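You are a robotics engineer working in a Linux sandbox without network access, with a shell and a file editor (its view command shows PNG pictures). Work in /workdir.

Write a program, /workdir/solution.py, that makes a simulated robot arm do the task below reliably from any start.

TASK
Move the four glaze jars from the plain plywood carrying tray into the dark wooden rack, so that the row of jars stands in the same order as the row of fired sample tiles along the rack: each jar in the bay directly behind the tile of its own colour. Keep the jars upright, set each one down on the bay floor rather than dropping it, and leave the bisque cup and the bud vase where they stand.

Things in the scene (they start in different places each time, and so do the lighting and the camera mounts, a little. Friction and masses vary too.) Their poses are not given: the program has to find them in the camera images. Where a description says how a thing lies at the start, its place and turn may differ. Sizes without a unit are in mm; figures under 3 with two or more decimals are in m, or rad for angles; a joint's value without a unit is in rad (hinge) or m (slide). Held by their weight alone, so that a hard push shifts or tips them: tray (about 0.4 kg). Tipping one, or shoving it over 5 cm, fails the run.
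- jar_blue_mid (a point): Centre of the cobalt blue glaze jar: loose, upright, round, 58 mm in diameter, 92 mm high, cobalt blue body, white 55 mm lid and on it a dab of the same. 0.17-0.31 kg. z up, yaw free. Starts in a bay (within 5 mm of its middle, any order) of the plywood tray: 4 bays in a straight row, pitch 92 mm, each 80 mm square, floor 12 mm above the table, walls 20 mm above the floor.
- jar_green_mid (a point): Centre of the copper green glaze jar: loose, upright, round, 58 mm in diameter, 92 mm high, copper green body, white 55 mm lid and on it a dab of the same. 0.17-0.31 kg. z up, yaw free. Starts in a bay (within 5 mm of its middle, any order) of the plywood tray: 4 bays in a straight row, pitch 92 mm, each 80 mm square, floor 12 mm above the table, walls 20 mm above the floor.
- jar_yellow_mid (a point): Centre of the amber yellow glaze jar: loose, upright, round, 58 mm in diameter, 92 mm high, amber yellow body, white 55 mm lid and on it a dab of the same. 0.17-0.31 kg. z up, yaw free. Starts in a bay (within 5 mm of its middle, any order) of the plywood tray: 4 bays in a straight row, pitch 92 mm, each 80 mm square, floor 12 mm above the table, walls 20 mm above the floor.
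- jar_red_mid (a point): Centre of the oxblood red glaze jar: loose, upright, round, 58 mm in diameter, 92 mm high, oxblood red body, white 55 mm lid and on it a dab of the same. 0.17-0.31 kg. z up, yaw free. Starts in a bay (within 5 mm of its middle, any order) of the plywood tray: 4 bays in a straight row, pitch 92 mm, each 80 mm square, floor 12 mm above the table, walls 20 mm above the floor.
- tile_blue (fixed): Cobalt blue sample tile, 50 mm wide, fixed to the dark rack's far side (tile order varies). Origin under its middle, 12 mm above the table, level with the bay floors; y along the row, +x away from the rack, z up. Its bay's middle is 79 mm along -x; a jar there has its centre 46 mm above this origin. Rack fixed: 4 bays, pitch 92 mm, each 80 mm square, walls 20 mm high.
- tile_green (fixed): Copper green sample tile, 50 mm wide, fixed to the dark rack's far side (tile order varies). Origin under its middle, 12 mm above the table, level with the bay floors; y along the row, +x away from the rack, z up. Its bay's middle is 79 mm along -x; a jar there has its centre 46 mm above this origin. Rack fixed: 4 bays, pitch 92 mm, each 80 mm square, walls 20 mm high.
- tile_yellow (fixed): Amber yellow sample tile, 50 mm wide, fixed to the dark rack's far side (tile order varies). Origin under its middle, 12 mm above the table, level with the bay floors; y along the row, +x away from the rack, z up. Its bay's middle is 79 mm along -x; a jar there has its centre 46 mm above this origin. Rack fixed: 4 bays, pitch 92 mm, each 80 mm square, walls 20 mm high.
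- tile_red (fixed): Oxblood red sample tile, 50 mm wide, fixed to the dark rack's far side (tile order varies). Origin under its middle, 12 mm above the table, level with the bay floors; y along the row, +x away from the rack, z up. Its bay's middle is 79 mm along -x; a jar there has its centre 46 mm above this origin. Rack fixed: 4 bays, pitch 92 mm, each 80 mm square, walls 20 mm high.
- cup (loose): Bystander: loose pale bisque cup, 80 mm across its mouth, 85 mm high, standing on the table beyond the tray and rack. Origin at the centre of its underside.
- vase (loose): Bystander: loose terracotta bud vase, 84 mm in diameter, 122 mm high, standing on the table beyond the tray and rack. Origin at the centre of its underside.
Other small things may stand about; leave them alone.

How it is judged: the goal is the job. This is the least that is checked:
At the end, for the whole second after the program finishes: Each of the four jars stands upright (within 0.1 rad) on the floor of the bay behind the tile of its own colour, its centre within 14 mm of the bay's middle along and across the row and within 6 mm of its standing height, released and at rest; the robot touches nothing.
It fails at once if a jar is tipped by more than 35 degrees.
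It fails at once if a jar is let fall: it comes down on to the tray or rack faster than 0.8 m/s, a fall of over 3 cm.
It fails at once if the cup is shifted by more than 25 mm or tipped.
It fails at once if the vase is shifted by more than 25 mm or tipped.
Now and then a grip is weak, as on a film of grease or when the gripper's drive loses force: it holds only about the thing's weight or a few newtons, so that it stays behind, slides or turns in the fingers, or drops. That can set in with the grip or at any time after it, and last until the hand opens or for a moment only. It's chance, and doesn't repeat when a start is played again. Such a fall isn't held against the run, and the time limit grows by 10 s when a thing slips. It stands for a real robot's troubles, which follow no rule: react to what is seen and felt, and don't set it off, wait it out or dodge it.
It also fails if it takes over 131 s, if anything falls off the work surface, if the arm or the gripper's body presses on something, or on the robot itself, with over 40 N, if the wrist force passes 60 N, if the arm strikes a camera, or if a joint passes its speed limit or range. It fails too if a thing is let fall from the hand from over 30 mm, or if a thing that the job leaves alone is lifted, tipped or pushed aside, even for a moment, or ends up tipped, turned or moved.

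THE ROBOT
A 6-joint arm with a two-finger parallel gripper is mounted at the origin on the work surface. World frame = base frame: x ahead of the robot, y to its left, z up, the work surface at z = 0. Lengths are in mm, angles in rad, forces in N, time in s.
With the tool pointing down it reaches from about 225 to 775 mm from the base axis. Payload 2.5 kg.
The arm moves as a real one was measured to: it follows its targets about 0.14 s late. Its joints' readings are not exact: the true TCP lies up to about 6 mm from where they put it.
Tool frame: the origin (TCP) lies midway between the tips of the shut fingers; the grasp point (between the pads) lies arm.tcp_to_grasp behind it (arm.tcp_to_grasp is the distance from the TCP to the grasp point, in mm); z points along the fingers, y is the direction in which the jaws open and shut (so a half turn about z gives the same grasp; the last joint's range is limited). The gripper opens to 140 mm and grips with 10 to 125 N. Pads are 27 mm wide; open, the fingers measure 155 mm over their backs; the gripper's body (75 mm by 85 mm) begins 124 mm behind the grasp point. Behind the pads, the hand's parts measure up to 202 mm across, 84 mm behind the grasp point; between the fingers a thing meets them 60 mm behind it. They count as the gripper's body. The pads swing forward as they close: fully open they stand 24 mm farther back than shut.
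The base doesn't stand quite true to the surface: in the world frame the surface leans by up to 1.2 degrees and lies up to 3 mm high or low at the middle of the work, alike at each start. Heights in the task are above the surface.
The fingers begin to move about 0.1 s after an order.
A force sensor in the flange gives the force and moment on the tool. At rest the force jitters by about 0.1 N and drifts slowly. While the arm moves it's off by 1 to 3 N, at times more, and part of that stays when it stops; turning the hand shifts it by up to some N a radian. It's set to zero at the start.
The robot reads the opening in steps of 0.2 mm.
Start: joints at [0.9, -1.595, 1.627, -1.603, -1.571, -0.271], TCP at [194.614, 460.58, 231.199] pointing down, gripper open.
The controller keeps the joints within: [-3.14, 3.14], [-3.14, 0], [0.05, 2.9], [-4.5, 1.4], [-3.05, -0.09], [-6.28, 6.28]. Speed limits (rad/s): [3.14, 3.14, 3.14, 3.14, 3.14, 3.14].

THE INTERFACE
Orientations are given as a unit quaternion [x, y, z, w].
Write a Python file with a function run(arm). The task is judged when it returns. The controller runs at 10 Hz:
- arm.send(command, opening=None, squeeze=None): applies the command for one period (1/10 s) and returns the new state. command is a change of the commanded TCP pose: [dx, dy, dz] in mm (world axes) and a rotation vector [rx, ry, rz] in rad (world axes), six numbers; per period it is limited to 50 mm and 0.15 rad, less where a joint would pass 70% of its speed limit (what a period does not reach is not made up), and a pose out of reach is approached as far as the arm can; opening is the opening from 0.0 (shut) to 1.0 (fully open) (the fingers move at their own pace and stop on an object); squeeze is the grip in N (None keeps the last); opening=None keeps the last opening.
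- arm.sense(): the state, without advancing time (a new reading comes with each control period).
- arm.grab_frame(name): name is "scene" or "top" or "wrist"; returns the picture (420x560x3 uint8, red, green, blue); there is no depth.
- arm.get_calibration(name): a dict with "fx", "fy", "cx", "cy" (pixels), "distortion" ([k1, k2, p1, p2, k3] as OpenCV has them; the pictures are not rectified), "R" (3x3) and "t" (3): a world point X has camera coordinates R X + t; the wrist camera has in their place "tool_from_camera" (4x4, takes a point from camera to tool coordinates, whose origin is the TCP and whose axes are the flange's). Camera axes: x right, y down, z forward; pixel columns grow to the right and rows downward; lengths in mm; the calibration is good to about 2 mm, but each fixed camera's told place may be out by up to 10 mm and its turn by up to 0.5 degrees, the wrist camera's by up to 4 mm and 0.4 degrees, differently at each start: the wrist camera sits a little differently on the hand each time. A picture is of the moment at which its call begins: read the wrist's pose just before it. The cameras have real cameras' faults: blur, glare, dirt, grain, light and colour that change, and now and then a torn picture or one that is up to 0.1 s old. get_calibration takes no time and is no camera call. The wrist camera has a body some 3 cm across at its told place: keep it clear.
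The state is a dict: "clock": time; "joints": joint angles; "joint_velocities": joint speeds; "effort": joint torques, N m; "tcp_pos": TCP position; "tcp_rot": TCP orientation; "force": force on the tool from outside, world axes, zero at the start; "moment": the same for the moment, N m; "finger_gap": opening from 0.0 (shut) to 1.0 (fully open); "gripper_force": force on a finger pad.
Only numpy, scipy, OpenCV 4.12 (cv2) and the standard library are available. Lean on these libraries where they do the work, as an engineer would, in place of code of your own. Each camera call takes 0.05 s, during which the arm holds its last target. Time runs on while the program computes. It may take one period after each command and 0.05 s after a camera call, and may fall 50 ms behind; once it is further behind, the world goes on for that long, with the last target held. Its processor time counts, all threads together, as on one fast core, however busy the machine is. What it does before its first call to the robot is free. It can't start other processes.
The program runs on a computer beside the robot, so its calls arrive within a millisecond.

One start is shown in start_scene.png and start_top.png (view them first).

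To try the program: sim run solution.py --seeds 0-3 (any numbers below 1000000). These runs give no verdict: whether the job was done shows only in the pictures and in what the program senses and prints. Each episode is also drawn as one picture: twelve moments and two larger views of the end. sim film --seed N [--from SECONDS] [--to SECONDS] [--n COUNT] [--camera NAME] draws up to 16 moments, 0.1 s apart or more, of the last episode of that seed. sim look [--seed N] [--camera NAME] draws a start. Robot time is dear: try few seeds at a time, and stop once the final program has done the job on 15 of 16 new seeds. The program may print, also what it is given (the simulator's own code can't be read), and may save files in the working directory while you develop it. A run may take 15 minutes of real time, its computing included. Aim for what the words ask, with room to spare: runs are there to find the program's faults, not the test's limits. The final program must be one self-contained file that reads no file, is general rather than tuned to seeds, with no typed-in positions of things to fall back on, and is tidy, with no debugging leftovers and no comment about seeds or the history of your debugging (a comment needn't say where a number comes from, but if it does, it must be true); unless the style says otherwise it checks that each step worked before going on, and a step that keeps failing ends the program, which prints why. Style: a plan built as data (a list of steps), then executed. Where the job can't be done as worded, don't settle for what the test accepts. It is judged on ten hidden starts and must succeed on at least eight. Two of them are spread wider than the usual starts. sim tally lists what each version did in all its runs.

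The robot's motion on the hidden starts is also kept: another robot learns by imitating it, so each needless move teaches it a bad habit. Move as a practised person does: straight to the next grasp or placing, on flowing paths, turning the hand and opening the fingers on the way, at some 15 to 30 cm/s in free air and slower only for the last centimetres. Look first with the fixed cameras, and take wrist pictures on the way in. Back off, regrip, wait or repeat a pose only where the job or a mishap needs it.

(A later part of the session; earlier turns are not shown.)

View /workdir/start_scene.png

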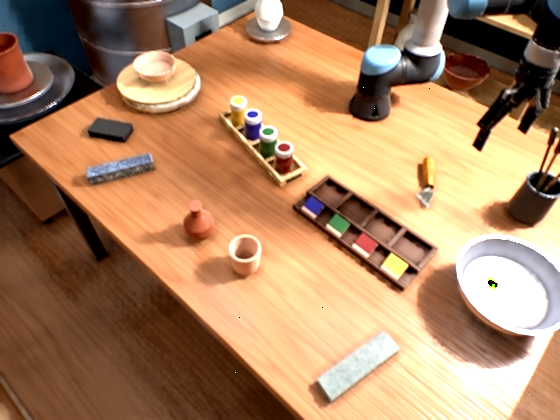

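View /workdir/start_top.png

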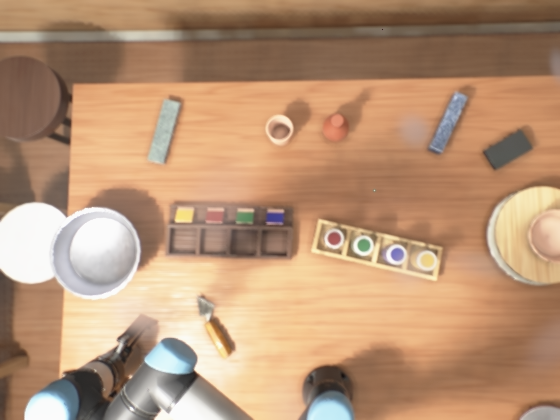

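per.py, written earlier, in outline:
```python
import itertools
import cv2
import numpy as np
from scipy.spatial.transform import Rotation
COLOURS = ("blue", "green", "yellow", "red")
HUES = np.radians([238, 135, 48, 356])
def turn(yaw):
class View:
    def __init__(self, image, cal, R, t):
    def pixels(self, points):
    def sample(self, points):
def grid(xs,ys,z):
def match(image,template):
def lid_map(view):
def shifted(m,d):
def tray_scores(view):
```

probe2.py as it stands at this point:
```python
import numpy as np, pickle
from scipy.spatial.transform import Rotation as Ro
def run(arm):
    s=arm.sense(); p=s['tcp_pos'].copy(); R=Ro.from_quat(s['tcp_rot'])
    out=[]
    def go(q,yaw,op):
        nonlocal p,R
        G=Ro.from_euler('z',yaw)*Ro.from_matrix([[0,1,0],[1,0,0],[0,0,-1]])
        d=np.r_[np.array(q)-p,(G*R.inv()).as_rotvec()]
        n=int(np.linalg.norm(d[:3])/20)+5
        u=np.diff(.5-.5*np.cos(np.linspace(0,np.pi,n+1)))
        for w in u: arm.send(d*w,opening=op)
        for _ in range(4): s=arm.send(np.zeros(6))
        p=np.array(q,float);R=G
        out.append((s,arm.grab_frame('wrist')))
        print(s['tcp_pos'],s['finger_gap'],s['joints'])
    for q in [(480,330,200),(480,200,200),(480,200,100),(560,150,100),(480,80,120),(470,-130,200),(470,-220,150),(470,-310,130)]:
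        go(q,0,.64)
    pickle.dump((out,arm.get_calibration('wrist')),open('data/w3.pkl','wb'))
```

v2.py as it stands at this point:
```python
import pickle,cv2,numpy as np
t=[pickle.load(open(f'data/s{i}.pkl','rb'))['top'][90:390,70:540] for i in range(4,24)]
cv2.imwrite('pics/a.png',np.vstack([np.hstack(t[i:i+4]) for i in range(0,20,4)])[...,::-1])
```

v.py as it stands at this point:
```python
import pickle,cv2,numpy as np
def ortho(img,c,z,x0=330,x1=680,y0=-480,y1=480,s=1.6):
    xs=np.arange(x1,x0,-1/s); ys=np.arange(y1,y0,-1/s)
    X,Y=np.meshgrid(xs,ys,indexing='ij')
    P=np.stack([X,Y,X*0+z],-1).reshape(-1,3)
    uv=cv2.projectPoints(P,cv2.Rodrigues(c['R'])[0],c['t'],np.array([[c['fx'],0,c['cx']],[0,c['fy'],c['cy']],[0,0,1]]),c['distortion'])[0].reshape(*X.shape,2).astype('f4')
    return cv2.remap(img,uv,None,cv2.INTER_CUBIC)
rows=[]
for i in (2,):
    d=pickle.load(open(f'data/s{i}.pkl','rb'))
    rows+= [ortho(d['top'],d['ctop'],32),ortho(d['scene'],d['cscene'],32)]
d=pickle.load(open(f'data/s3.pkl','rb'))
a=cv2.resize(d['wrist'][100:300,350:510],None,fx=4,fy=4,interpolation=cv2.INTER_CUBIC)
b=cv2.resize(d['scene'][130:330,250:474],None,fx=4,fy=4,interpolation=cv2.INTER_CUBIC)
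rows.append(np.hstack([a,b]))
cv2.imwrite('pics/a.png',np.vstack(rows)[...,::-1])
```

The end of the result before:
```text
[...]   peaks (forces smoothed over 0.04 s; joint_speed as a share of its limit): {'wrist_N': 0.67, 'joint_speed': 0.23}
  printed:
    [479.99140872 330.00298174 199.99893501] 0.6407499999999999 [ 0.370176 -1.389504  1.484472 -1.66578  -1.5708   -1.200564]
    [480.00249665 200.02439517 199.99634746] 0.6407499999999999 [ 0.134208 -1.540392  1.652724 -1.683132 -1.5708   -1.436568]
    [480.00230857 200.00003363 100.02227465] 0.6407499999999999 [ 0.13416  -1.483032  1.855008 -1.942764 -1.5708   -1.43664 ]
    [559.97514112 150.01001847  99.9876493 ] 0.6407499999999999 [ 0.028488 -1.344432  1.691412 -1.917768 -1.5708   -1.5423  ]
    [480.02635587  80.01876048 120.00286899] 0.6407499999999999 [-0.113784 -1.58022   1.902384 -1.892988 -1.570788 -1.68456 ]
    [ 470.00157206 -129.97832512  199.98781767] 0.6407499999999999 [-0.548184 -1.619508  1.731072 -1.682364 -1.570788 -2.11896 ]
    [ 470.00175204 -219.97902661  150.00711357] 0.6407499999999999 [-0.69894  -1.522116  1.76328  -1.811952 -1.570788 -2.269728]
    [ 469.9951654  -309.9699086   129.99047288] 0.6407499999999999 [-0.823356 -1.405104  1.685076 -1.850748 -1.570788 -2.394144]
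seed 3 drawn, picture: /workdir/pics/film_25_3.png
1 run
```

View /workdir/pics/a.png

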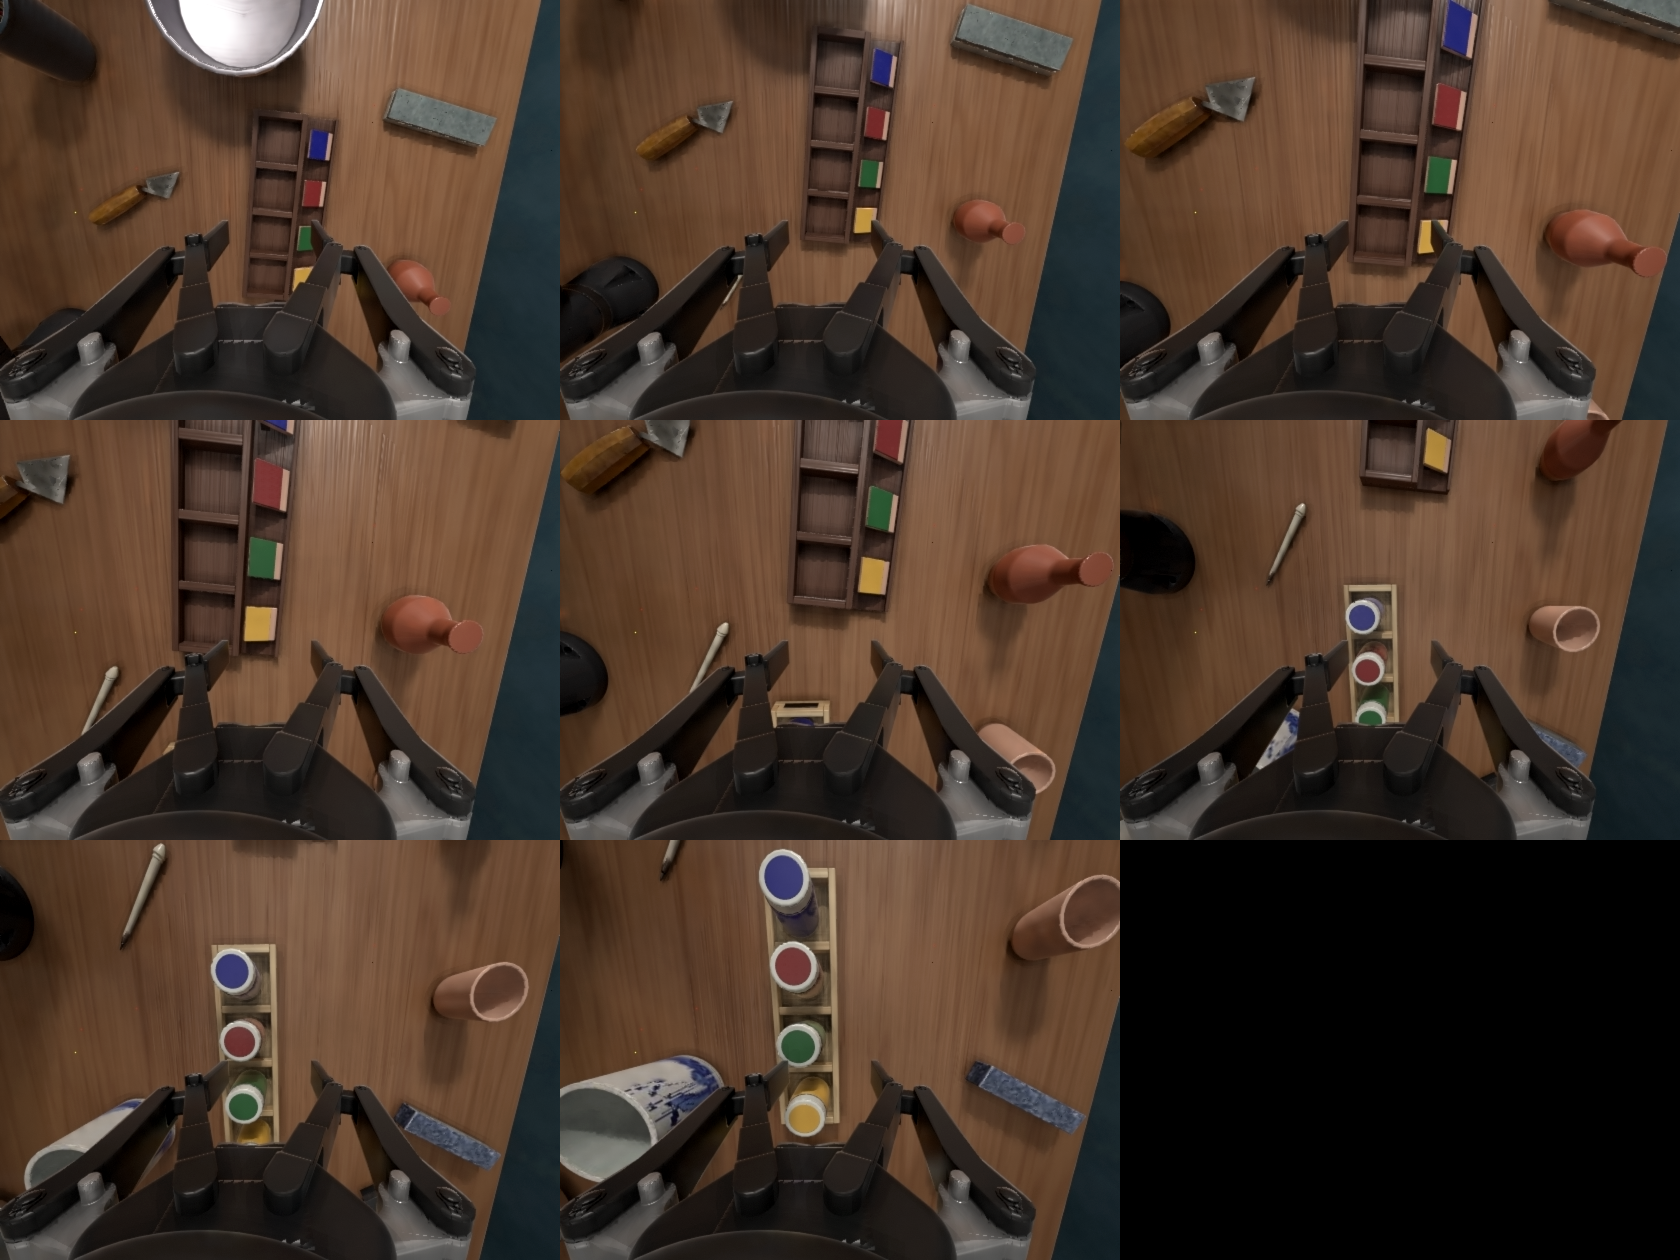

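```bash
cd /workdir; cat > t2.py <<'E'
from per import *
import pickle
from scipy.optimize import least_squares
o,c=pickle.load(open('data/w3.pkl','rb'))
def wv(s,im):
    T=np.eye(4);T[:3,:3]=Rotation.from_quat(s['tcp_rot']).as_matrix();T[:3,3]=s['tcp_pos']
    M=np.linalg.inv(T@c['tool_from_camera']);return View(im,c,M[:3,:3],M[:3,3])
V=[wv(*x) for x in o]
def blob(k,u,v):
    im=cv2.resize(V[k].image,None,fx=6,fy=6,interpolation=cv2.INTER_CUBIC).astype('f4')
    ch=im/im.sum(-1,keepdims=True).clip(1); ref=ch[v*6,u*6]
    m=(np.linalg.norm(im-im[v*6,u*6],axis=-1)<38).astype('u1')
    n,l=cv2.connectedComponents(m); m=(l==l[v*6,u*6]).astype('u1')
    ct=max(cv2.findContours(m,0,1)[0],key=len)[:,0]
    return (ct+.5)/6-.5
def rays(k,uv): return np.c_[(uv-(c['cx'],c['cy']))/(c['fx'],c['fy']),np.ones(len(uv))]@V[k].R
obs=[(0,3,318,146),(0,2,312,193),(1,3,322,68),(1,2,315,124),(1,1,309,174),(2,3,338,30),(2,2,328,106),(2,1,319,176),(3,2,270,65),(3,1,263,139),(3,0,258,204),(4,1,320,88),(4,0,312,156),(5,0,316,32)]
B=[(k,j,rays(k,blob(k,u,v)[::8])) for k,j,u,v in obs]
def f(p):
    R=turn(p[3])@Rotation.from_euler('y',p[4]).as_matrix();r=[]
    for k,j,d in B:
        ctr=p[:3]+R[:,1]*SLOTS[j]*p[8]+[0,0,p[7]*SLOTS[j]]; e=V[k].eye
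        q=(e+d*(((ctr-e)@R[:,2])/(d@R[:,2]))[:,None]-ctr)@R
        r.append(np.maximum(abs(q[:,0])-p[5],abs(q[:,1])-p[6]))
    return np.concatenate(r)
s=least_squares(f,[570,320,30,-.1,.4,20,25,0,1],loss='soft_l1');p=s.x;print(p.round(3),s.fun.std())
R=turn(p[3]);ims=[]
for k in (0,1,2,3,4):
    g=grid(np.arange(50,-150,-.5),np.arange(220,-220,-.5),0)@R.T+[p[0],p[1],32]
    im=(V[k].sample(g)*1.8).clip(0,255).astype('u1')
    for x in range(40,-150,-20): cv2.line(im,(0,(50-x)*2),(30,(50-x)*2),(255,255,255));cv2.putText(im,str(x),(0,(50-x)*2),0,.4,(0,255,255))
    for y in SLOTS: cv2.rectangle(im,(int((220-y-40)*2),(50+75-40)*2),(int((220-y+40)*2),(50+75+40)*2),(0,255,0))
    ims.append(im)
ims.append(im*0)
cv2.imwrite('pics/a.png',np.vstack([np.hstack(ims[i:i+2]) for i in (0,2,4)])[...,::-1])
for obs in ([(5,242,197),(6,232,131),(7,224,37)],[(5,248,251),(6,239,202),(7,233,127)],[(6,243,266),(7,238,206)]):
    B=[(k,rays(k,blob(k,u,v)[::8])) for k,u,v in obs]
    def f(p): return np.concatenate([np.linalg.norm(V[k].eye+d*((p[2]-V[k].eye[2])/d[:,2:])-p[:3],axis=1)-p[3] for k,d in B])
    s=least_squares(f,[440,-200,104,18]);print(s.x,s.fun.std())
E
python3 t2.py
```

View /workdir/pics/a.png

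```text
[ 5.52010e+02  3.05271e+02  2.82220e+01 -8.70000e-02  4.52000e-01
  1.87730e+01  2.49190e+01 -1.40000e-02  1.00200e+00] 1.498085182532565
[ 422.40652459 -106.26477745  106.96613975   19.79934697] 0.29214596841055795
[ 428.5245714  -194.80097333  108.4447254    19.70950249] 0.3295459660614619
[ 430.59481202 -287.36274267  109.71267444   19.82203023] 0.26000429145183546
```

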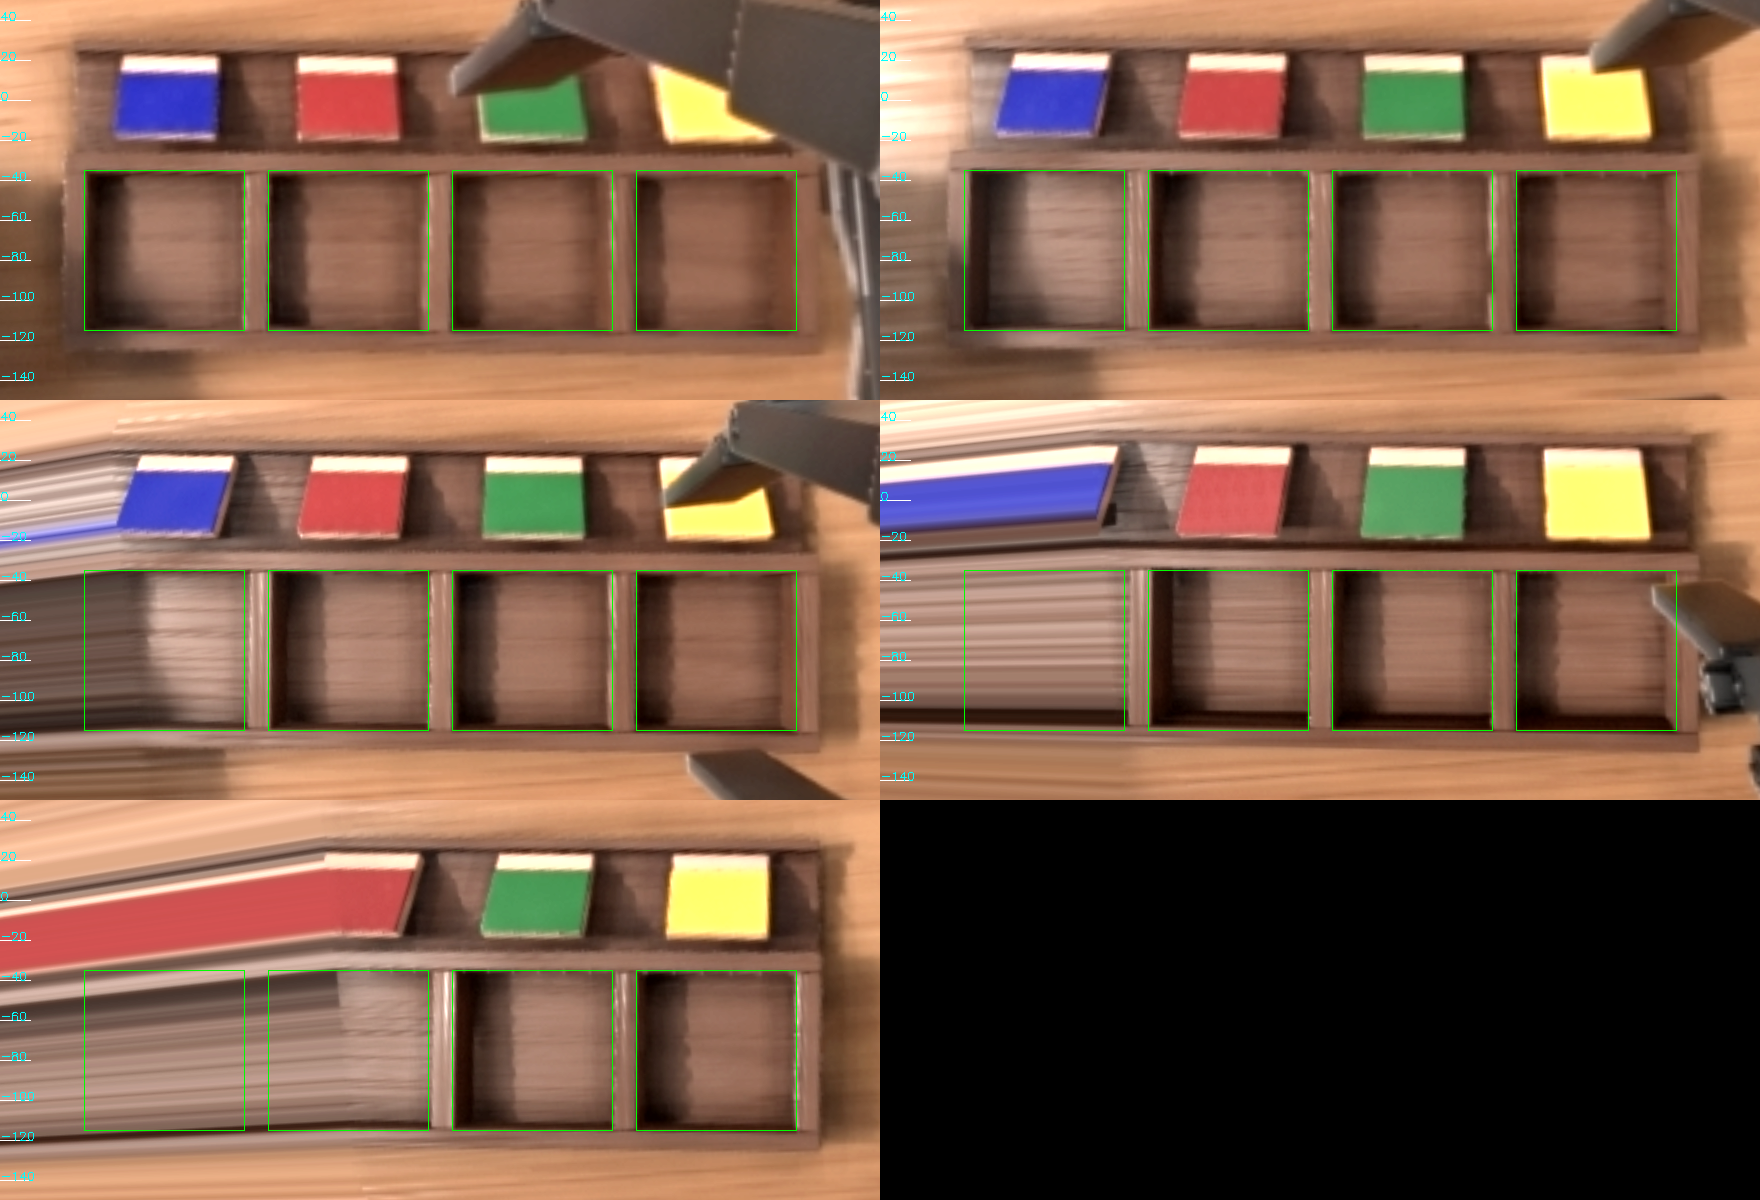

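```bash
cd /workdir; cat > solution.py <<'E'
"""Move four glaze jars from the tray into the rack, each behind the tile of its colour.

The fixed cameras give a rough layout, from which a plan (a list of steps) is made.
Wrist pictures taken on the way refine the layout and show how a jar sits in the hand.
Jars are gripped from above, jaws across the row, and set down by feel.
Units: mm, rad, N, s.
"""
import itertools
from collections import Counter, namedtuple

import cv2
import numpy as np
from scipy.ndimage import uniform_filter1d
from scipy.optimize import least_squares, linear_sum_assignment
from scipy.spatial.transform import Rotation

cv2.setNumThreads(1)

# The things.
GLAZES = {"blue": (40, 40, 150), "green": (50, 125, 65),
          "yellow": (215, 175, 60), "red": (150, 40, 45)}
COLOURS = tuple(GLAZES)
RACK_RGB, CLAY_RGB = (70, 48, 40), (215, 185, 165)
SLOTS = (np.arange(4) - 1.5) * 92.0     # places of the bays along a row
FLOOR = 12.0                            # bay floors above the table
JAR_HEIGHT, JAR_WIDTH = 92.0, 58.0
LID_RADIUS, DAB_RADIUS = 27.5, 20.0
FACE_HALF = (19.5, 25.0)                # a tile's glazed face: down its slope, along the row
FACE_FOOT = 10.0                        # unglazed strip below the face
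FACE_TILT = 0.45
FACE_FROM_BAY = np.array([75.0, 0.0, 19.5])

# The hand and its motion.
PERIOD = 0.1
UP = np.array([0.0, 0.0, 1.0])
TOOL_DOWN = np.array([[0.0, 1, 0], [1, 0, 0], [0, 0, -1]])   # at yaw 0 the jaws open along x
FULL_GAP, OPEN_GAP = 140.0, 96.0
SQUEEZE = 25.0
GRASP_DEPTH = 38.0                      # grasp point below the top of the lid
CRUISE, CLIMB, CREEP = 280.0, 200.0, 22.0
BLEND = 0.5                             # time over which corners, starts and stops are rounded
RISE_EMPTY, RISE_OVER_WALLS, RISE_OVER_JARS = 90.0, 75.0, 125.0
TOUCH_FORCE, BUMP_FORCE = 4.0, 18.0
MAX_FAILURES = 3

# The part of the table that the fixed cameras search.
CELL = 4.0
MAP_X, MAP_Y = np.arange(150, 850, CELL), np.arange(-640, 640, CELL)
ROW_YAWS = np.radians(np.arange(-48, 49, 3.0))

Step = namedtuple("Step", "action colour")
Sighting = namedtuple("Sighting", "eye ray spread")


class Mishap(Exception):
    """A step did not work. `remedy` lists the steps to take in its place, if any can help."""

    def __init__(self, why, remedy=()):
        super().__init__(why)
        self.remedy = list(remedy)


def turn(yaw):
    c, s = np.cos(yaw), np.sin(yaw)
    return np.array([[c, -s, 0], [s, c, 0], [0, 0, 1]])


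def grid(xs, ys, z=0.0):
    x, y = np.meshgrid(xs, ys, indexing="ij")
    return np.stack([x, y, np.full(x.shape, z)], -1)


def flat_distance(a, b):
    return np.linalg.norm((np.asarray(a) - b)[..., :2], axis=-1)


# ---------------------------------------------------------------- seeing

class View:
    """A picture with the pose of its camera."""

    def __init__(self, image, calibration, rotation, eye):
        self.image, self.calibration = image, calibration
        self.rotation, self.eye = rotation, eye

    def pixels(self, points):
        c = self.calibration
        local = (points - self.eye) @ self.rotation.T
        xy = local[..., :2] / np.maximum(local[..., 2:], 1.0)
        r2 = np.minimum((xy ** 2).sum(-1, keepdims=True), 0.8)
        k1, k2, _, _, k3 = c["distortion"]
        xy *= 1 + r2 * (k1 + r2 * (k2 + r2 * k3))
        return (xy * (c["fx"], c["fy"]) + (c["cx"], c["cy"])).astype(np.float32)

    def shows(self, point, margin=20):
        u, v = self.pixels(point)
        rows, columns = self.image.shape[:2]
        return margin < u < columns - margin and margin < v < rows - margin

    def sample(self, points):
        """The colours seen at a 2-D array of world points."""
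        return cv2.remap(self.image, self.pixels(points), None, cv2.INTER_LINEAR,
                         borderMode=cv2.BORDER_REPLICATE).astype(np.float32)


def fixed_view(arm, name):
    c = arm.get_calibration(name)
    return View(arm.grab_frame(name), c, c["R"], -c["R"].T @ c["t"])


def wrist_view(arm):
    """A wrist picture and the robot's state at that moment."""
    c, state = arm.get_calibration("wrist"), arm.sense()
    image = arm.grab_frame("wrist")
    tool, mount = Rotation.from_quat(state["tcp_rot"]).as_matrix(), c["tool_from_camera"]
    return View(image, c, (tool @ mount[:3, :3]).T, state["tcp_pos"] + tool @ mount[:3, 3]), state


def correlate(image, template):
    """Normalised correlation at each pixel; faint stripes keep blank areas from matching."""
    rows, columns = (n // 2 for n in template.shape[:2])
    padded = cv2.copyMakeBorder(image, rows, rows, columns, columns, cv2.BORDER_REPLICATE)
    padded[::2] += 5
    return cv2.matchTemplate(padded, np.float32(template), cv2.TM_CCOEFF_NORMED)


def peak(scores, offsets, reach):
    """The offset with the best score within reach, and that score."""
    scores = np.where(np.linalg.norm(offsets, axis=-1) <= reach, scores, -1)
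    best = np.unravel_index(scores.argmax(), scores.shape)
    return offsets[best], scores[best]


def lid_scores(view, points, cell):
    """How much each point of a level grid looks like the middle of a white ring."""
    span = np.arange(-round(LID_RADIUS / cell), round(LID_RADIUS / cell) + 1) * cell
    radius = flat_distance(grid(span, span), 0)
    ring = np.exp(-((radius - (LID_RADIUS + DAB_RADIUS) / 2) / 4.5) ** 2)
    return correlate(view.sample(points).min(-1), ring)


def glaze_evidence(view, point):
    """How well the colour seen at a point agrees with each glaze."""
    span = np.arange(-8.0, 9, 2)
    seen = np.median(view.sample(point + grid(span, span)), axis=(0, 1))
    hsv = cv2.cvtColor(np.float32([[seen, *GLAZES.values()]]), cv2.COLOR_RGB2HSV)[0]
    return hsv[0, 1] * np.exp(4 * (np.cos(np.radians(hsv[1:, 0] - hsv[0, 0])) - 1))


def match_lid(view, guess, reach):
    """The best lid near a guess and at its height, and its score."""
    span = np.arange(-reach - 30, reach + 31, 1.5)
    offsets = grid(span, span)
    offset, score = peak(lid_scores(view, guess + offsets, 1.5), offsets, reach)
    return guess + offset, score


def measure_lid(view, guess, colour, reach=30):
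    """Middle and apparent radius of a lid's dab at the height of the guess, or None."""
    if not view.shows(guess):
        return None
    middle, score = match_lid(view, guess, reach)
    evidence = glaze_evidence(view, middle)
    if score < 0.5 or evidence.max() - evidence[COLOURS.index(colour)] > 0.15:
        return None
    angles = np.linspace(0, 2 * np.pi, 48, endpoint=False)
    spokes = np.c_[np.cos(angles), np.sin(angles), 0 * angles]
    radii = np.arange(12, 27, 0.25)
    whiteness = view.sample(middle + spokes[:, None] * radii[:, None]).min(-1)
    edge = radii[np.gradient(cv2.GaussianBlur(whiteness, (17, 1), 3), axis=1).argmax(1)]
    model = spokes + UP
    fit = least_squares(lambda p: model @ p - edge, [0, 0, np.median(edge)],
                        lambda p: model.copy(), loss="cauchy", f_scale=0.5)
    if np.mean(abs(fit.fun) < 1.2) < 0.65:
        return None
    return middle + fit.x * (1, 1, 0), fit.x[2]


def tile_parts(offsets):
    """Label offsets from the middle of a tile's face: 0 rack, 1 glaze, 2 bare foot."""
    x, y = offsets[..., 0], offsets[..., 1]
    on_tile = (abs(y) < FACE_HALF[1]) & (x > -FACE_HALF[0]) & (x < FACE_HALF[0] + FACE_FOOT)
    return on_tile * (1 + (x > FACE_HALF[0]))


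def measure_tile(view, guess, yaw, colour, reach=28):
    """Middle of a tile's face in the sloping plane through the guess, or None."""
    if not view.shows(guess):
        return None
    slope = Rotation.from_euler("ZY", [yaw, FACE_TILT]).as_matrix()
    window = grid(np.arange(-22, 23) * 1.5, np.arange(-25, 26) * 1.5)
    parts = tile_parts(window)
    span = np.arange(-reach - 38, reach + 39, 1.5)
    offsets = grid(span, span)
    patch = view.sample(guess + offsets @ slope.T)
    palette = [RACK_RGB, GLAZES[colour], CLAY_RGB]
    for _ in range(2):      # the second pass uses the colours as they appear in this light
        template = cv2.GaussianBlur(np.float32(palette)[parts], (0, 0), 1)
        offset, score = peak(correlate(patch, template), offsets, reach)
        seen = view.sample(guess + (offset + window) @ slope.T)
        palette = [np.median(seen[parts == part], axis=0) for part in range(3)]
    if score < 0.8 or palette[2].sum() < 1.2 * palette[0].sum():
        return None
    return guess + slope @ offset


def best_row(cues):
    """Middle, yaw and score of the row of four that best fits (score map, offset across) cues."""
    best = (None, None, -np.inf)
    for yaw in ROW_YAWS:
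        total = 0
        for (scores, across), along in itertools.product(cues, SLOTS):
            dx, dy, _ = turn(yaw) @ (across, along, 0) / CELL
            total += cv2.warpAffine(scores, np.float32([[1, 0, -dy], [0, 1, -dx]]),
                                    scores.shape[::-1], flags=cv2.INTER_NEAREST)
        _, score, _, (j, i) = cv2.minMaxLoc(total / (len(cues) * len(SLOTS)))
        if score > best[2]:
            best = (np.array([MAP_X[i], MAP_Y[j], 0]), yaw, score)
    return best


def row_points(middle, yaw):
    return middle + np.outer(SLOTS, turn(yaw)[:, 1])


def row_yaw(points):
    dx, dy, _ = SLOTS @ points
    return np.arctan2(-dx, dy)


def find_lids(view):
    """The row of four lids in a fixed camera's picture, and its score."""
    height = FLOOR + JAR_HEIGHT
    scores = cv2.dilate(lid_scores(view, grid(MAP_X, MAP_Y, height), CELL), np.ones((3, 3)))
    middle, yaw, score = best_row([(scores, 0)])
    lids = [match_lid(view, p, 12)[0] for p in row_points(middle + height * UP, yaw)]
    return np.array(lids), score


def find_tiles(view):
    """The row of four tiles with dark bays behind it in a fixed camera's picture, and its score."""
    height = FLOOR + FACE_FROM_BAY[2]
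    image = view.sample(grid(MAP_X, MAP_Y, height))
    parts = tile_parts(grid(np.arange(-7, 8) * CELL / np.cos(FACE_TILT), np.arange(-11, 12) * CELL))
    tiles = np.max([correlate(image, np.float32([RACK_RGB, glaze, CLAY_RGB])[parts])
                    for glaze in GLAZES.values()], axis=0)
    grey = np.uint8(image.mean(-1))
    darkness = 1 - np.float32(cv2.blur(grey, (15, 15))) / np.maximum(cv2.medianBlur(grey, 101), 1)
    middle, yaw, score = best_row([(tiles, 0), (np.clip(4 * darkness, -1, 0.8), -FACE_FROM_BAY[0])])
    return row_points(middle + height * UP, yaw), score


def agree_on_row(views, finder, name):
    """The (view, row) pairs that agree with the clearest one, and the colours along the row."""
    found = [(view, *finder(view)) for view in views]
    clearest = max(found, key=lambda f: f[2])[1]
    rows = [(view, row) for view, row, score in found
            if score > 0.58 and flat_distance(row, clearest).max() < 50]
    if not rows:
        raise Mishap(f"the fixed cameras do not show the {name}")
    evidence = sum(np.array([glaze_evidence(view, p) for p in row]) for view, row in rows)
    slots, glazes = linear_sum_assignment(evidence, maximize=True)
    if np.sort(evidence[slots, glazes])[1] < 0.08:
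        raise Mishap(f"the colours of the {name} cannot be told apart")
    return rows, [COLOURS[g] for g in glazes]


class Layout:
    """Where jars and bays are: a fit to the wrist sightings, anchored by the fixed cameras."""

    def __init__(self, views):
        rows, order = agree_on_row(views, find_lids, "jars")
        lids = np.mean([row for _, row in rows], axis=0)
        self.tray_yaw = row_yaw(lids)
        lids = lids[[order.index(colour) for colour in COLOURS]]

        rows, order = agree_on_row(views, find_tiles, "tiles")
        for (view, row), (slot, colour) in itertools.product(rows, enumerate(order)):
            face = measure_tile(view, row[slot], row_yaw(row), colour, reach=12)
            if face is not None:
                row[slot] = face
        faces = np.mean([row for _, row in rows], axis=0)
        self.slot_of = [order.index(colour) for colour in COLOURS]

        self.rough_lids = lids
        self.rough_rack = np.r_[faces.mean(0)[:2], row_yaw(faces)]
        self.sightings = {key: [] for key in itertools.product(("lid", "tile"), COLOURS)}
        self.placed = {}
        # Unknowns, in units of their expected size: shift of the whole layout (3), lean of
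        # the table (2), shift (3) and turn (1) of the rack, shift of each lid (4 x 3).
        self.sizes = np.r_[10, 10, 4, 0.015, 0.015, 5, 5, 1.5, 0.012, np.tile([4, 4, 1], 4)]
        self.unknowns = np.zeros(len(self.sizes))

    def landmarks(self, unknowns):
        """The middles of the four lids and then of the four tile faces."""
        shift, lean, rack_shift, rack_turn, lid_shifts = np.split(unknowns * self.sizes, [3, 5, 8, 9])
        middle = np.r_[self.rough_rack[:2], FLOOR + FACE_FROM_BAY[2]] + rack_shift
        points = shift + np.vstack([self.rough_lids + lid_shifts.reshape(4, 3),
                                    row_points(middle, self.rough_rack[2] + rack_turn[0])[self.slot_of]])
        points[:, 2] += (points - points.mean(0))[:, :2] @ lean
        return points

    @property
    def rack_yaw(self):
        return self.rough_rack[2] + self.unknowns[8] * self.sizes[8]

    def lid(self, colour):
        return self.placed.get(colour, self.landmarks(self.unknowns)[COLOURS.index(colour)])

    def tile(self, colour):
        return self.landmarks(self.unknowns)[4 + COLOURS.index(colour)]

    def lid_in_bay(self, colour):
        return self.tile(colour) - turn(self.rack_yaw) @ FACE_FROM_BAY + JAR_HEIGHT * UP

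    def other_lids(self, colour):
        return [self.lid(other) for other in COLOURS if other != colour]

    def observe(self, view, speed, held=None):
        """Refine the layout with all standing lids and tiles that a wrist picture shows."""
        seen = {}
        for colour in COLOURS:
            seen["tile", colour] = measure_tile(view, self.tile(colour), self.rack_yaw, colour)
            if colour != held and colour not in self.placed:
                dab = measure_lid(view, self.lid(colour), colour)
                seen["lid", colour] = dab[0] if dab else None
        for key, point in seen.items():
            if point is not None:
                distance = np.linalg.norm(point - view.eye)
                spread = (distance / 280) ** 2 + speed / 150
                self.sightings[key].append(Sighting(view.eye, (point - view.eye) / distance, spread))
        if any(point is not None for point in seen.values()):
            self.refit()

    def refit(self):
        index, eyes, rays, spreads = map(np.array, zip(*[
            (i, *sighting) for i, group in enumerate(self.sightings.values()) for sighting in group]))
        base = self.landmarks(self.unknowns)
        steps = np.eye(len(self.unknowns))
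        slopes = np.array([self.landmarks(self.unknowns + step) - base for step in steps])
        misses = (np.cross(base[index] - eyes, rays) / spreads[:, None]).ravel()
        jacobian = (np.cross(slopes[:, index], rays) / spreads[:, None]).reshape(len(steps), -1).T
        system, start = np.vstack([jacobian, steps]), np.r_[misses, self.unknowns]
        fit = least_squares(lambda change: start + system @ change, 0 * self.unknowns,
                            lambda change: system.copy(), loss="soft_l1", ftol=1e-4)
        self.unknowns += fit.x


# ---------------------------------------------------------------- moving

def flowing_path(corners, speeds):
    """Poses (x, y, z, yaw), one per period, along a polyline with rounded corners and ends."""
    corners, fine = np.array(corners), 10
    durations = np.linalg.norm(np.diff(corners[:, :3], axis=0), axis=1) / speeds
    times = np.r_[0, np.cumsum(np.maximum(durations, abs(np.diff(corners[:, 3]))))]
    clock = np.arange(-BLEND / 2, times[-1] + BLEND / 2 + PERIOD / 2, PERIOD / fine)
    poses = np.transpose([np.interp(clock, times, column) for column in corners.T])
    poses = uniform_filter1d(poses, round(BLEND / PERIOD * fine) + 1, axis=0, mode="nearest")
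    return np.vstack([poses[fine::fine][:-1], corners[-1]])


def passes_over(start, end, lids):
    """How many of the lids lie in the way of a jar carried straight from start to end."""
    line = np.linspace(start, end, 40)
    return sum(flat_distance(line, lid).min() < JAR_WIDTH + 20 for lid in lids)


class Hand:
    """The downward-pointing gripper. A pose is (x, y, z, yaw) of the TCP."""

    def __init__(self, arm):
        self.arm = arm
        self.state = arm.sense()
        heading = Rotation.from_quat(self.state["tcp_rot"]).as_matrix() @ TOOL_DOWN.T
        self.target = np.r_[self.state["tcp_pos"], np.arctan2(heading[1, 0], heading[0, 0])]
        self.opening = OPEN_GAP
        self.speed = 0.0
        self.forces = [self.state["force"]]

    @property
    def position(self):
        return self.state["tcp_pos"]

    @property
    def gap(self):
        return self.state["finger_gap"] * FULL_GAP

    @property
    def push(self):
        """The force on the tool beyond its recent level."""
        return self.forces[-1] - np.median(self.forces[-8:], axis=0)

    def step(self, pose=None):
        """Spend one period going to a pose, or holding the last one."""
        pose = self.target if pose is None else np.array(pose)
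        dx, dy, dz, dyaw = pose - self.target
        before = self.position
        self.state = self.arm.send([dx, dy, dz, 0, 0, dyaw], self.opening / FULL_GAP, SQUEEZE)
        self.target = pose
        self.speed = np.linalg.norm(self.position - before) / PERIOD
        self.forces.append(self.state["force"])

    def halt(self):
        """Take back what the arm has not yet followed."""
        self.step(np.r_[self.position, self.target[3]])

    def follow(self, corners, speeds, aim=lambda: np.zeros(4)):
        """Move through the corners, yielding each period. The path bends as `aim()` changes."""
        planned, bend = aim(), np.zeros(4)
        for tick, pose in enumerate(flowing_path([self.target, *corners], speeds)):
            bend += np.clip(0.5 * (aim() - planned - bend), -8, 8)
            self.step(pose + bend)
            yield tick

    def move(self, corners, speeds):
        for _ in self.follow(corners, speeds):
            pass

    def rise_to(self, height):
        if self.target[2] < height:
            self.move([at_height(self.target, height)], [CLIMB])

    def close(self):
        """Shut the fingers until they stop; true if they stop on something as wide as a jar."""
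        self.opening = 0.0
        for _ in range(20):
            before = self.gap
            self.step()
            if self.gap < JAR_WIDTH - 10:
                return False
            if self.gap < JAR_WIDTH + 5 and before - self.gap < 0.5:
                return True
        return False

    def open(self):
        """Open the fingers until they are clear of a jar."""
        self.opening = OPEN_GAP
        for _ in range(20):
            if self.gap > JAR_WIDTH + 14:
                return
            self.step()
        raise Mishap("the fingers do not open")


def at_height(pose, z):
    return np.r_[pose[:2], z, pose[3]]


# ---------------------------------------------------------------- the job

class Job:
    """The actions that the steps of a plan name. Each checks its result or raises a Mishap."""

    def __init__(self, arm, layout):
        self.arm, self.layout, self.hand = arm, layout, Hand(arm)
        self.grip = (GRASP_DEPTH + arm.tcp_to_grasp) * UP   # lid from TCP as wanted, at yaw 0
        self.held = self.grip                               # the same, as last seen in the hand
        self.dab_radius = DAB_RADIUS                        # as it appears on the held jar

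    def pose_for(self, lid, yaw, offset):
        return np.r_[lid - turn(yaw) @ offset, yaw]

    def lid_in_hand(self, view, state, colour):
        """Offset of the held jar's lid from the TCP, from its place and size in a picture."""
        heading = Rotation.from_quat(state["tcp_rot"]).as_matrix() @ TOOL_DOWN.T
        for sag in (0, 25, 50):
            guess = state["tcp_pos"] + heading @ self.held - sag * UP
            dab = measure_lid(view, guess, colour, reach=18)
            if dab:
                lid = view.eye + (dab[0] - view.eye) * self.dab_radius / dab[1]
                return heading.T @ (lid - state["tcp_pos"])
        return None

    def pick(self, colour):
        hand, layout = self.hand, self.layout

        def aim():
            return self.pose_for(layout.lid(colour), layout.tray_yaw, self.grip)

        goal = aim()
        top = goal[2] + RISE_EMPTY
        corners = [at_height(hand.target, max(top, hand.target[2])), at_height(goal, top), goal]
        for tick in hand.follow(corners, [CLIMB, CRUISE, CLIMB], aim):
            away = flat_distance(hand.position, goal[:3])
            if hand.position[2] > goal[2] + 30 and tick % (2 if away < 120 else 5) == 0 and away < 450:
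                layout.observe(wrist_view(self.arm)[0], hand.speed)
        if not hand.close():
            raise Mishap("no grip")
        view, state = wrist_view(self.arm)
        dab = measure_lid(view, layout.lid(colour), colour)
        self.dab_radius = dab[1]
        self.held = turn(-hand.target[3]) @ (dab[0] - state["tcp_pos"])
        self.grip[0] = self.held[0]
        print(colour, "held", self.held.round(1), dab[1], layout.lid(colour).round(1), len(layout.sightings["lid", colour]))

    def place(self, colour):
        hand, layout = self.hand, self.layout

        def aim():
            return self.pose_for(layout.lid_in_bay(colour), layout.rack_yaw, self.held)

        start, goal = hand.target, aim()
        rise = RISE_OVER_JARS if passes_over(start[:3], goal[:3], layout.other_lids(colour)) else RISE_OVER_WALLS
        corners = [at_height(start, start[2] + rise), at_height(goal, goal[2] + rise),
                   at_height(goal, goal[2] + 10), at_height(goal, goal[2] - 15)]
        for tick in hand.follow(corners, [CLIMB, CRUISE, CLIMB, CREEP], aim):
            above = hand.position[2] - aim()[2]
            away = flat_distance(hand.position, goal[:3])
            if away < 30 and above < 30:
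                if hand.push[2] > TOUCH_FORCE:
                    break
            elif tick % (2 if away < 80 else 4) == 1 and tick > 1:
                view, state = wrist_view(self.arm)
                h = self.lid_in_hand(view, state, colour)
                layout.observe(view, hand.speed, colour)
                print("   ", round(state["clock"], 2), None if h is None else h.round(1), aim().round(2), sum(len(layout.sightings["tile", c]) for c in COLOURS))
        print("touch", above, hand.push)
        hand.opening = OPEN_GAP
        hand.halt()
        hand.open()
        dab = measure_lid(wrist_view(self.arm)[0], layout.lid_in_bay(colour), colour)
        print("placed", dab[0] - layout.lid_in_bay(colour), dab[1])
        layout.placed[colour] = dab[0]

    def withdraw(self, colour):
        self.hand.rise_to(self.hand.target[2] + RISE_EMPTY)


def make_plan(layout, start):
    """Pick and place each jar, in the order with the least travel and lifting over other jars."""
    def effort(order):
        lids, here, total = dict(in_tray), start, 0.0
        for colour in order:
            source, bay = lids.pop(colour), in_rack[colour]
            total += flat_distance(here, source) + 60 * passes_over(source, bay, lids.values())
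            here = lids[colour] = bay
        return total

    in_tray = {colour: layout.lid(colour) for colour in COLOURS}
    in_rack = {colour: layout.lid_in_bay(colour) for colour in COLOURS}
    order = min(itertools.permutations(COLOURS), key=effort)
    plan = [Step(action, colour) for colour in order for action in (Job.pick, Job.place)]
    return plan + [Step(Job.withdraw, order[-1])]


def run(arm):
    layout = Layout([fixed_view(arm, name) for name in ("top", "scene")])
    job = Job(arm, layout)
    for step in make_plan(layout, job.hand.position):
        step.action(job, step.colour)
E
cat > rec_tail.py <<'E'

import pickle as _pk
_run = run
class _Rec:
    def __init__(s, arm): s.a=arm; s.log=[]; s.tcp_to_grasp=arm.tcp_to_grasp
    def sense(s): return s.a.sense()
    def get_calibration(s,n): return s.a.get_calibration(n)
    def send(s,c,opening=None,squeeze=None):
        st=s.a.send(c,opening,squeeze); s.log.append(('send',st,c,opening)); return st
    def grab_frame(s,n):
        st=s.a.sense(); im=s.a.grab_frame(n); s.log.append((n,st,im,s.a.get_calibration(n))); return im
def run(arm):
    r=_Rec(arm)
    try: _run(r)
    finally:
        name='data/r_%d.pkl'%(int(r.log[0][2].sum())%1000000)
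        _pk.dump(r.log,open(name,'wb')); print(name)
E
cat > go.sh <<'E'
cat ${2:-solution.py} rec_tail.py > dev.py
sim run dev.py --seeds $1 > log.txt; awk '/^seed/{s=$2;sub(":","",s)} /data\/r_/{system("mv "$1" data/r"s".pkl")}' log.txt; grep -v 'data/r_' log.txt; cat log.txt >> all.log
E
cat > t3.py <<'E'
from solution import *
import pickle,time
for i in range(24):
    d=pickle.load(open(f'data/s{i}.pkl','rb'))
    V=[View(d[n],d['c'+n],d['c'+n]['R'],-d['c'+n]['R'].T@d['c'+n]['t']) for n in('top','scene')]
    o=[]
    for f in (find_lids,find_tiles):
        for v in V:
            r,s=f(v); o.append('%4.0f %4.0f %5.1f s=%.2f'%(*r.mean(0)[:2],np.degrees(row_yaw(r)),s))
        rows,order=agree_on_row(V,f,'')
        o.append(''.join(c[0] for c in order[::-1]))
    o.append(''.join('.x'[measure_tile(v,r[k],row_yaw(r),order[k],12) is None] for v,r in rows for k in range(4)))
    t=time.process_time();L=Layout(V);make_plan(L,np.zeros(3))
    print(i,*o,'%.1f %.2f'%(np.degrees(L.rack_yaw),time.process_time()-t),sep=' | ')
E
python3 t3.py
```

```text
0 |  446  267  -8.4 s=0.85 |  426  264  -9.1 s=0.71 | bygr |  526 -156   3.0 s=0.80 |  510 -156   3.0 s=0.71 | gybr | ........ | 2.8 0.67
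1 |  510 -192  -5.5 s=0.83 |  526 -200  -5.9 s=0.69 | gbry |  582  244  -0.0 s=0.78 |  606  240  -3.0 s=0.74 | byrg | ........ | -1.5 0.97
2 |  507  226  12.8 s=0.86 |  503  236  12.6 s=0.70 | ybrg |  642 -212  -6.0 s=0.80 |  642 -188  -6.0 s=0.72 | gybr | ....xx.x | -5.9 0.99
3 |  430 -248   3.2 s=0.84 |  432 -242   2.9 s=0.68 | brgy |  546  300  -3.0 s=0.76 |  558  312  -6.0 s=0.73 | brgy | ........ | -4.9 0.61
4 |  540  229  16.1 s=0.84 |  539  227  16.1 s=0.70 | rygb |  594 -200  -3.0 s=0.78 |  602 -204  -3.0 s=0.71 | gbyr | ....x.x. | -4.2 0.62
5 |  480 -177  -0.1 s=0.81 |  481 -191  -0.5 s=0.71 | yrgb |  550  256  -6.0 s=0.79 |  558  256  -6.0 s=0.74 | gyrb | ........ | -6.6 0.61
6 |  481  228  16.7 s=0.83 |  495  233  16.3 s=0.77 | bgry |  574 -240  -0.0 s=0.75 |  586 -232  -3.0 s=0.72 | rgby | ...x.... | -1.9 0.64
7 |  495 -192   6.0 s=0.86 |  483 -186   5.2 s=0.72 | grby |  542  328   3.0 s=0.79 |  546  340   3.0 s=0.77 | ybgr | ........ | 4.3 0.63
8 |  446  209   2.0 s=0.88 |  458  212   1.1 s=0.63 | bgyr |  546 -240  -0.0 s=0.78 |  562 -232  -3.0 s=0.68 | byrg | ....xx.. | -1.8 0.73
9 |  551 -252 -16.1 s=0.74 |  540 -246 -16.4 s=0.64 | byrg |  626  200   6.0 s=0.73 |  622  212   6.0 s=0.72 | ybrg | .xxx.... | 6.1 0.70
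10 |  555  165   7.0 s=0.81 |  561  175   6.7 s=0.71 | rgby |  470 -188   3.0 s=0.81 |  478 -176   6.0 s=0.72 | ybgr | ........ | 4.8 0.63
11 |  407  275  12.6 s=0.58 |  416  270  12.5 s=0.74 | rbyg |  574 -172  -3.0 s=0.75 |  590 -172  -6.0 s=0.72 | bryg | x.xx.... | -4.2 0.87
12 |  370 -256 -22.8 s=0.81 |  374 -262 -23.1 s=0.68 | bgyr |  494  308  -6.0 s=0.77 |  506  304  -6.0 s=0.76 | rgyb | ........ | -6.0 0.62
13 |  549 -183 -11.7 s=0.88 |  535 -187 -12.1 s=0.69 | bgyr |  634  232  -6.0 s=0.76 |  630  228  -6.0 s=0.74 | rybg | ...x.... | -6.7 0.69
14 |  480 -221   7.1 s=0.83 |  485 -218   6.5 s=0.67 | bygr |  658  156   3.0 s=0.69 |  670  156  -0.0 s=0.73 | brgy | ........ | 3.2 0.61
15 |  459  180 -15.3 s=0.87 |  463  183 -16.1 s=0.74 | ybrg |  518 -252  -0.0 s=0.78 |  522 -240  -3.0 s=0.74 | gbyr | ........ | -2.4 0.62
16 |  439 -251  -2.6 s=0.84 |  456 -224  -3.0 s=0.63 | yrgb |  542  260   6.0 s=0.76 |  566  284   3.0 s=0.77 | brgy | ........ | 4.5 0.61
17 |  505  172   7.3 s=0.79 |  525  165   7.0 s=0.56 | bgyr |  414 -244  -0.0 s=0.73 |  442 -248   3.0 s=0.69 | bgyr | ....x.xx | 2.1 0.82
18 |  622 -178   3.3 s=0.75 |  626 -170   2.6 s=0.69 | gbry |  542  280  -0.0 s=0.74 |  550  292   3.0 s=0.75 | rygb | ...x.... | 0.7 0.62
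19 |  474 -134 -18.8 s=0.87 |  457 -146 -19.2 s=0.68 | rgby |  570  280  -0.0 s=0.80 |  566  280  -0.0 s=0.74 | gybr | ........ | 0.4 0.60
20 |  468 -229  -1.8 s=0.83 |  466 -224  -2.9 s=0.68 | ybgr |  518  336   6.0 s=0.80 |  530  344   6.0 s=0.75 | gyrb | ........ | 6.3 0.61
21 |  452  202  12.1 s=0.89 |  443  191  11.7 s=0.76 | bygr |  522 -240  -6.0 s=0.80 |  518 -248  -6.0 s=0.75 | gbry | ........ | -5.5 0.61
22 |  484 -225 -12.7 s=0.82 |  476 -216 -13.0 s=0.76 | rgby |  558  212   3.0 s=0.79 |  558  228   3.0 s=0.73 | byrg | ........ | 4.3 0.63
23 |  442  276   2.6 s=0.83 |  440  288   1.9 s=0.75 | rybg |  542 -244  -3.0 s=0.80 |  546 -224  -3.0 s=0.75 | ybrg | ........ | -4.2 0.63
```

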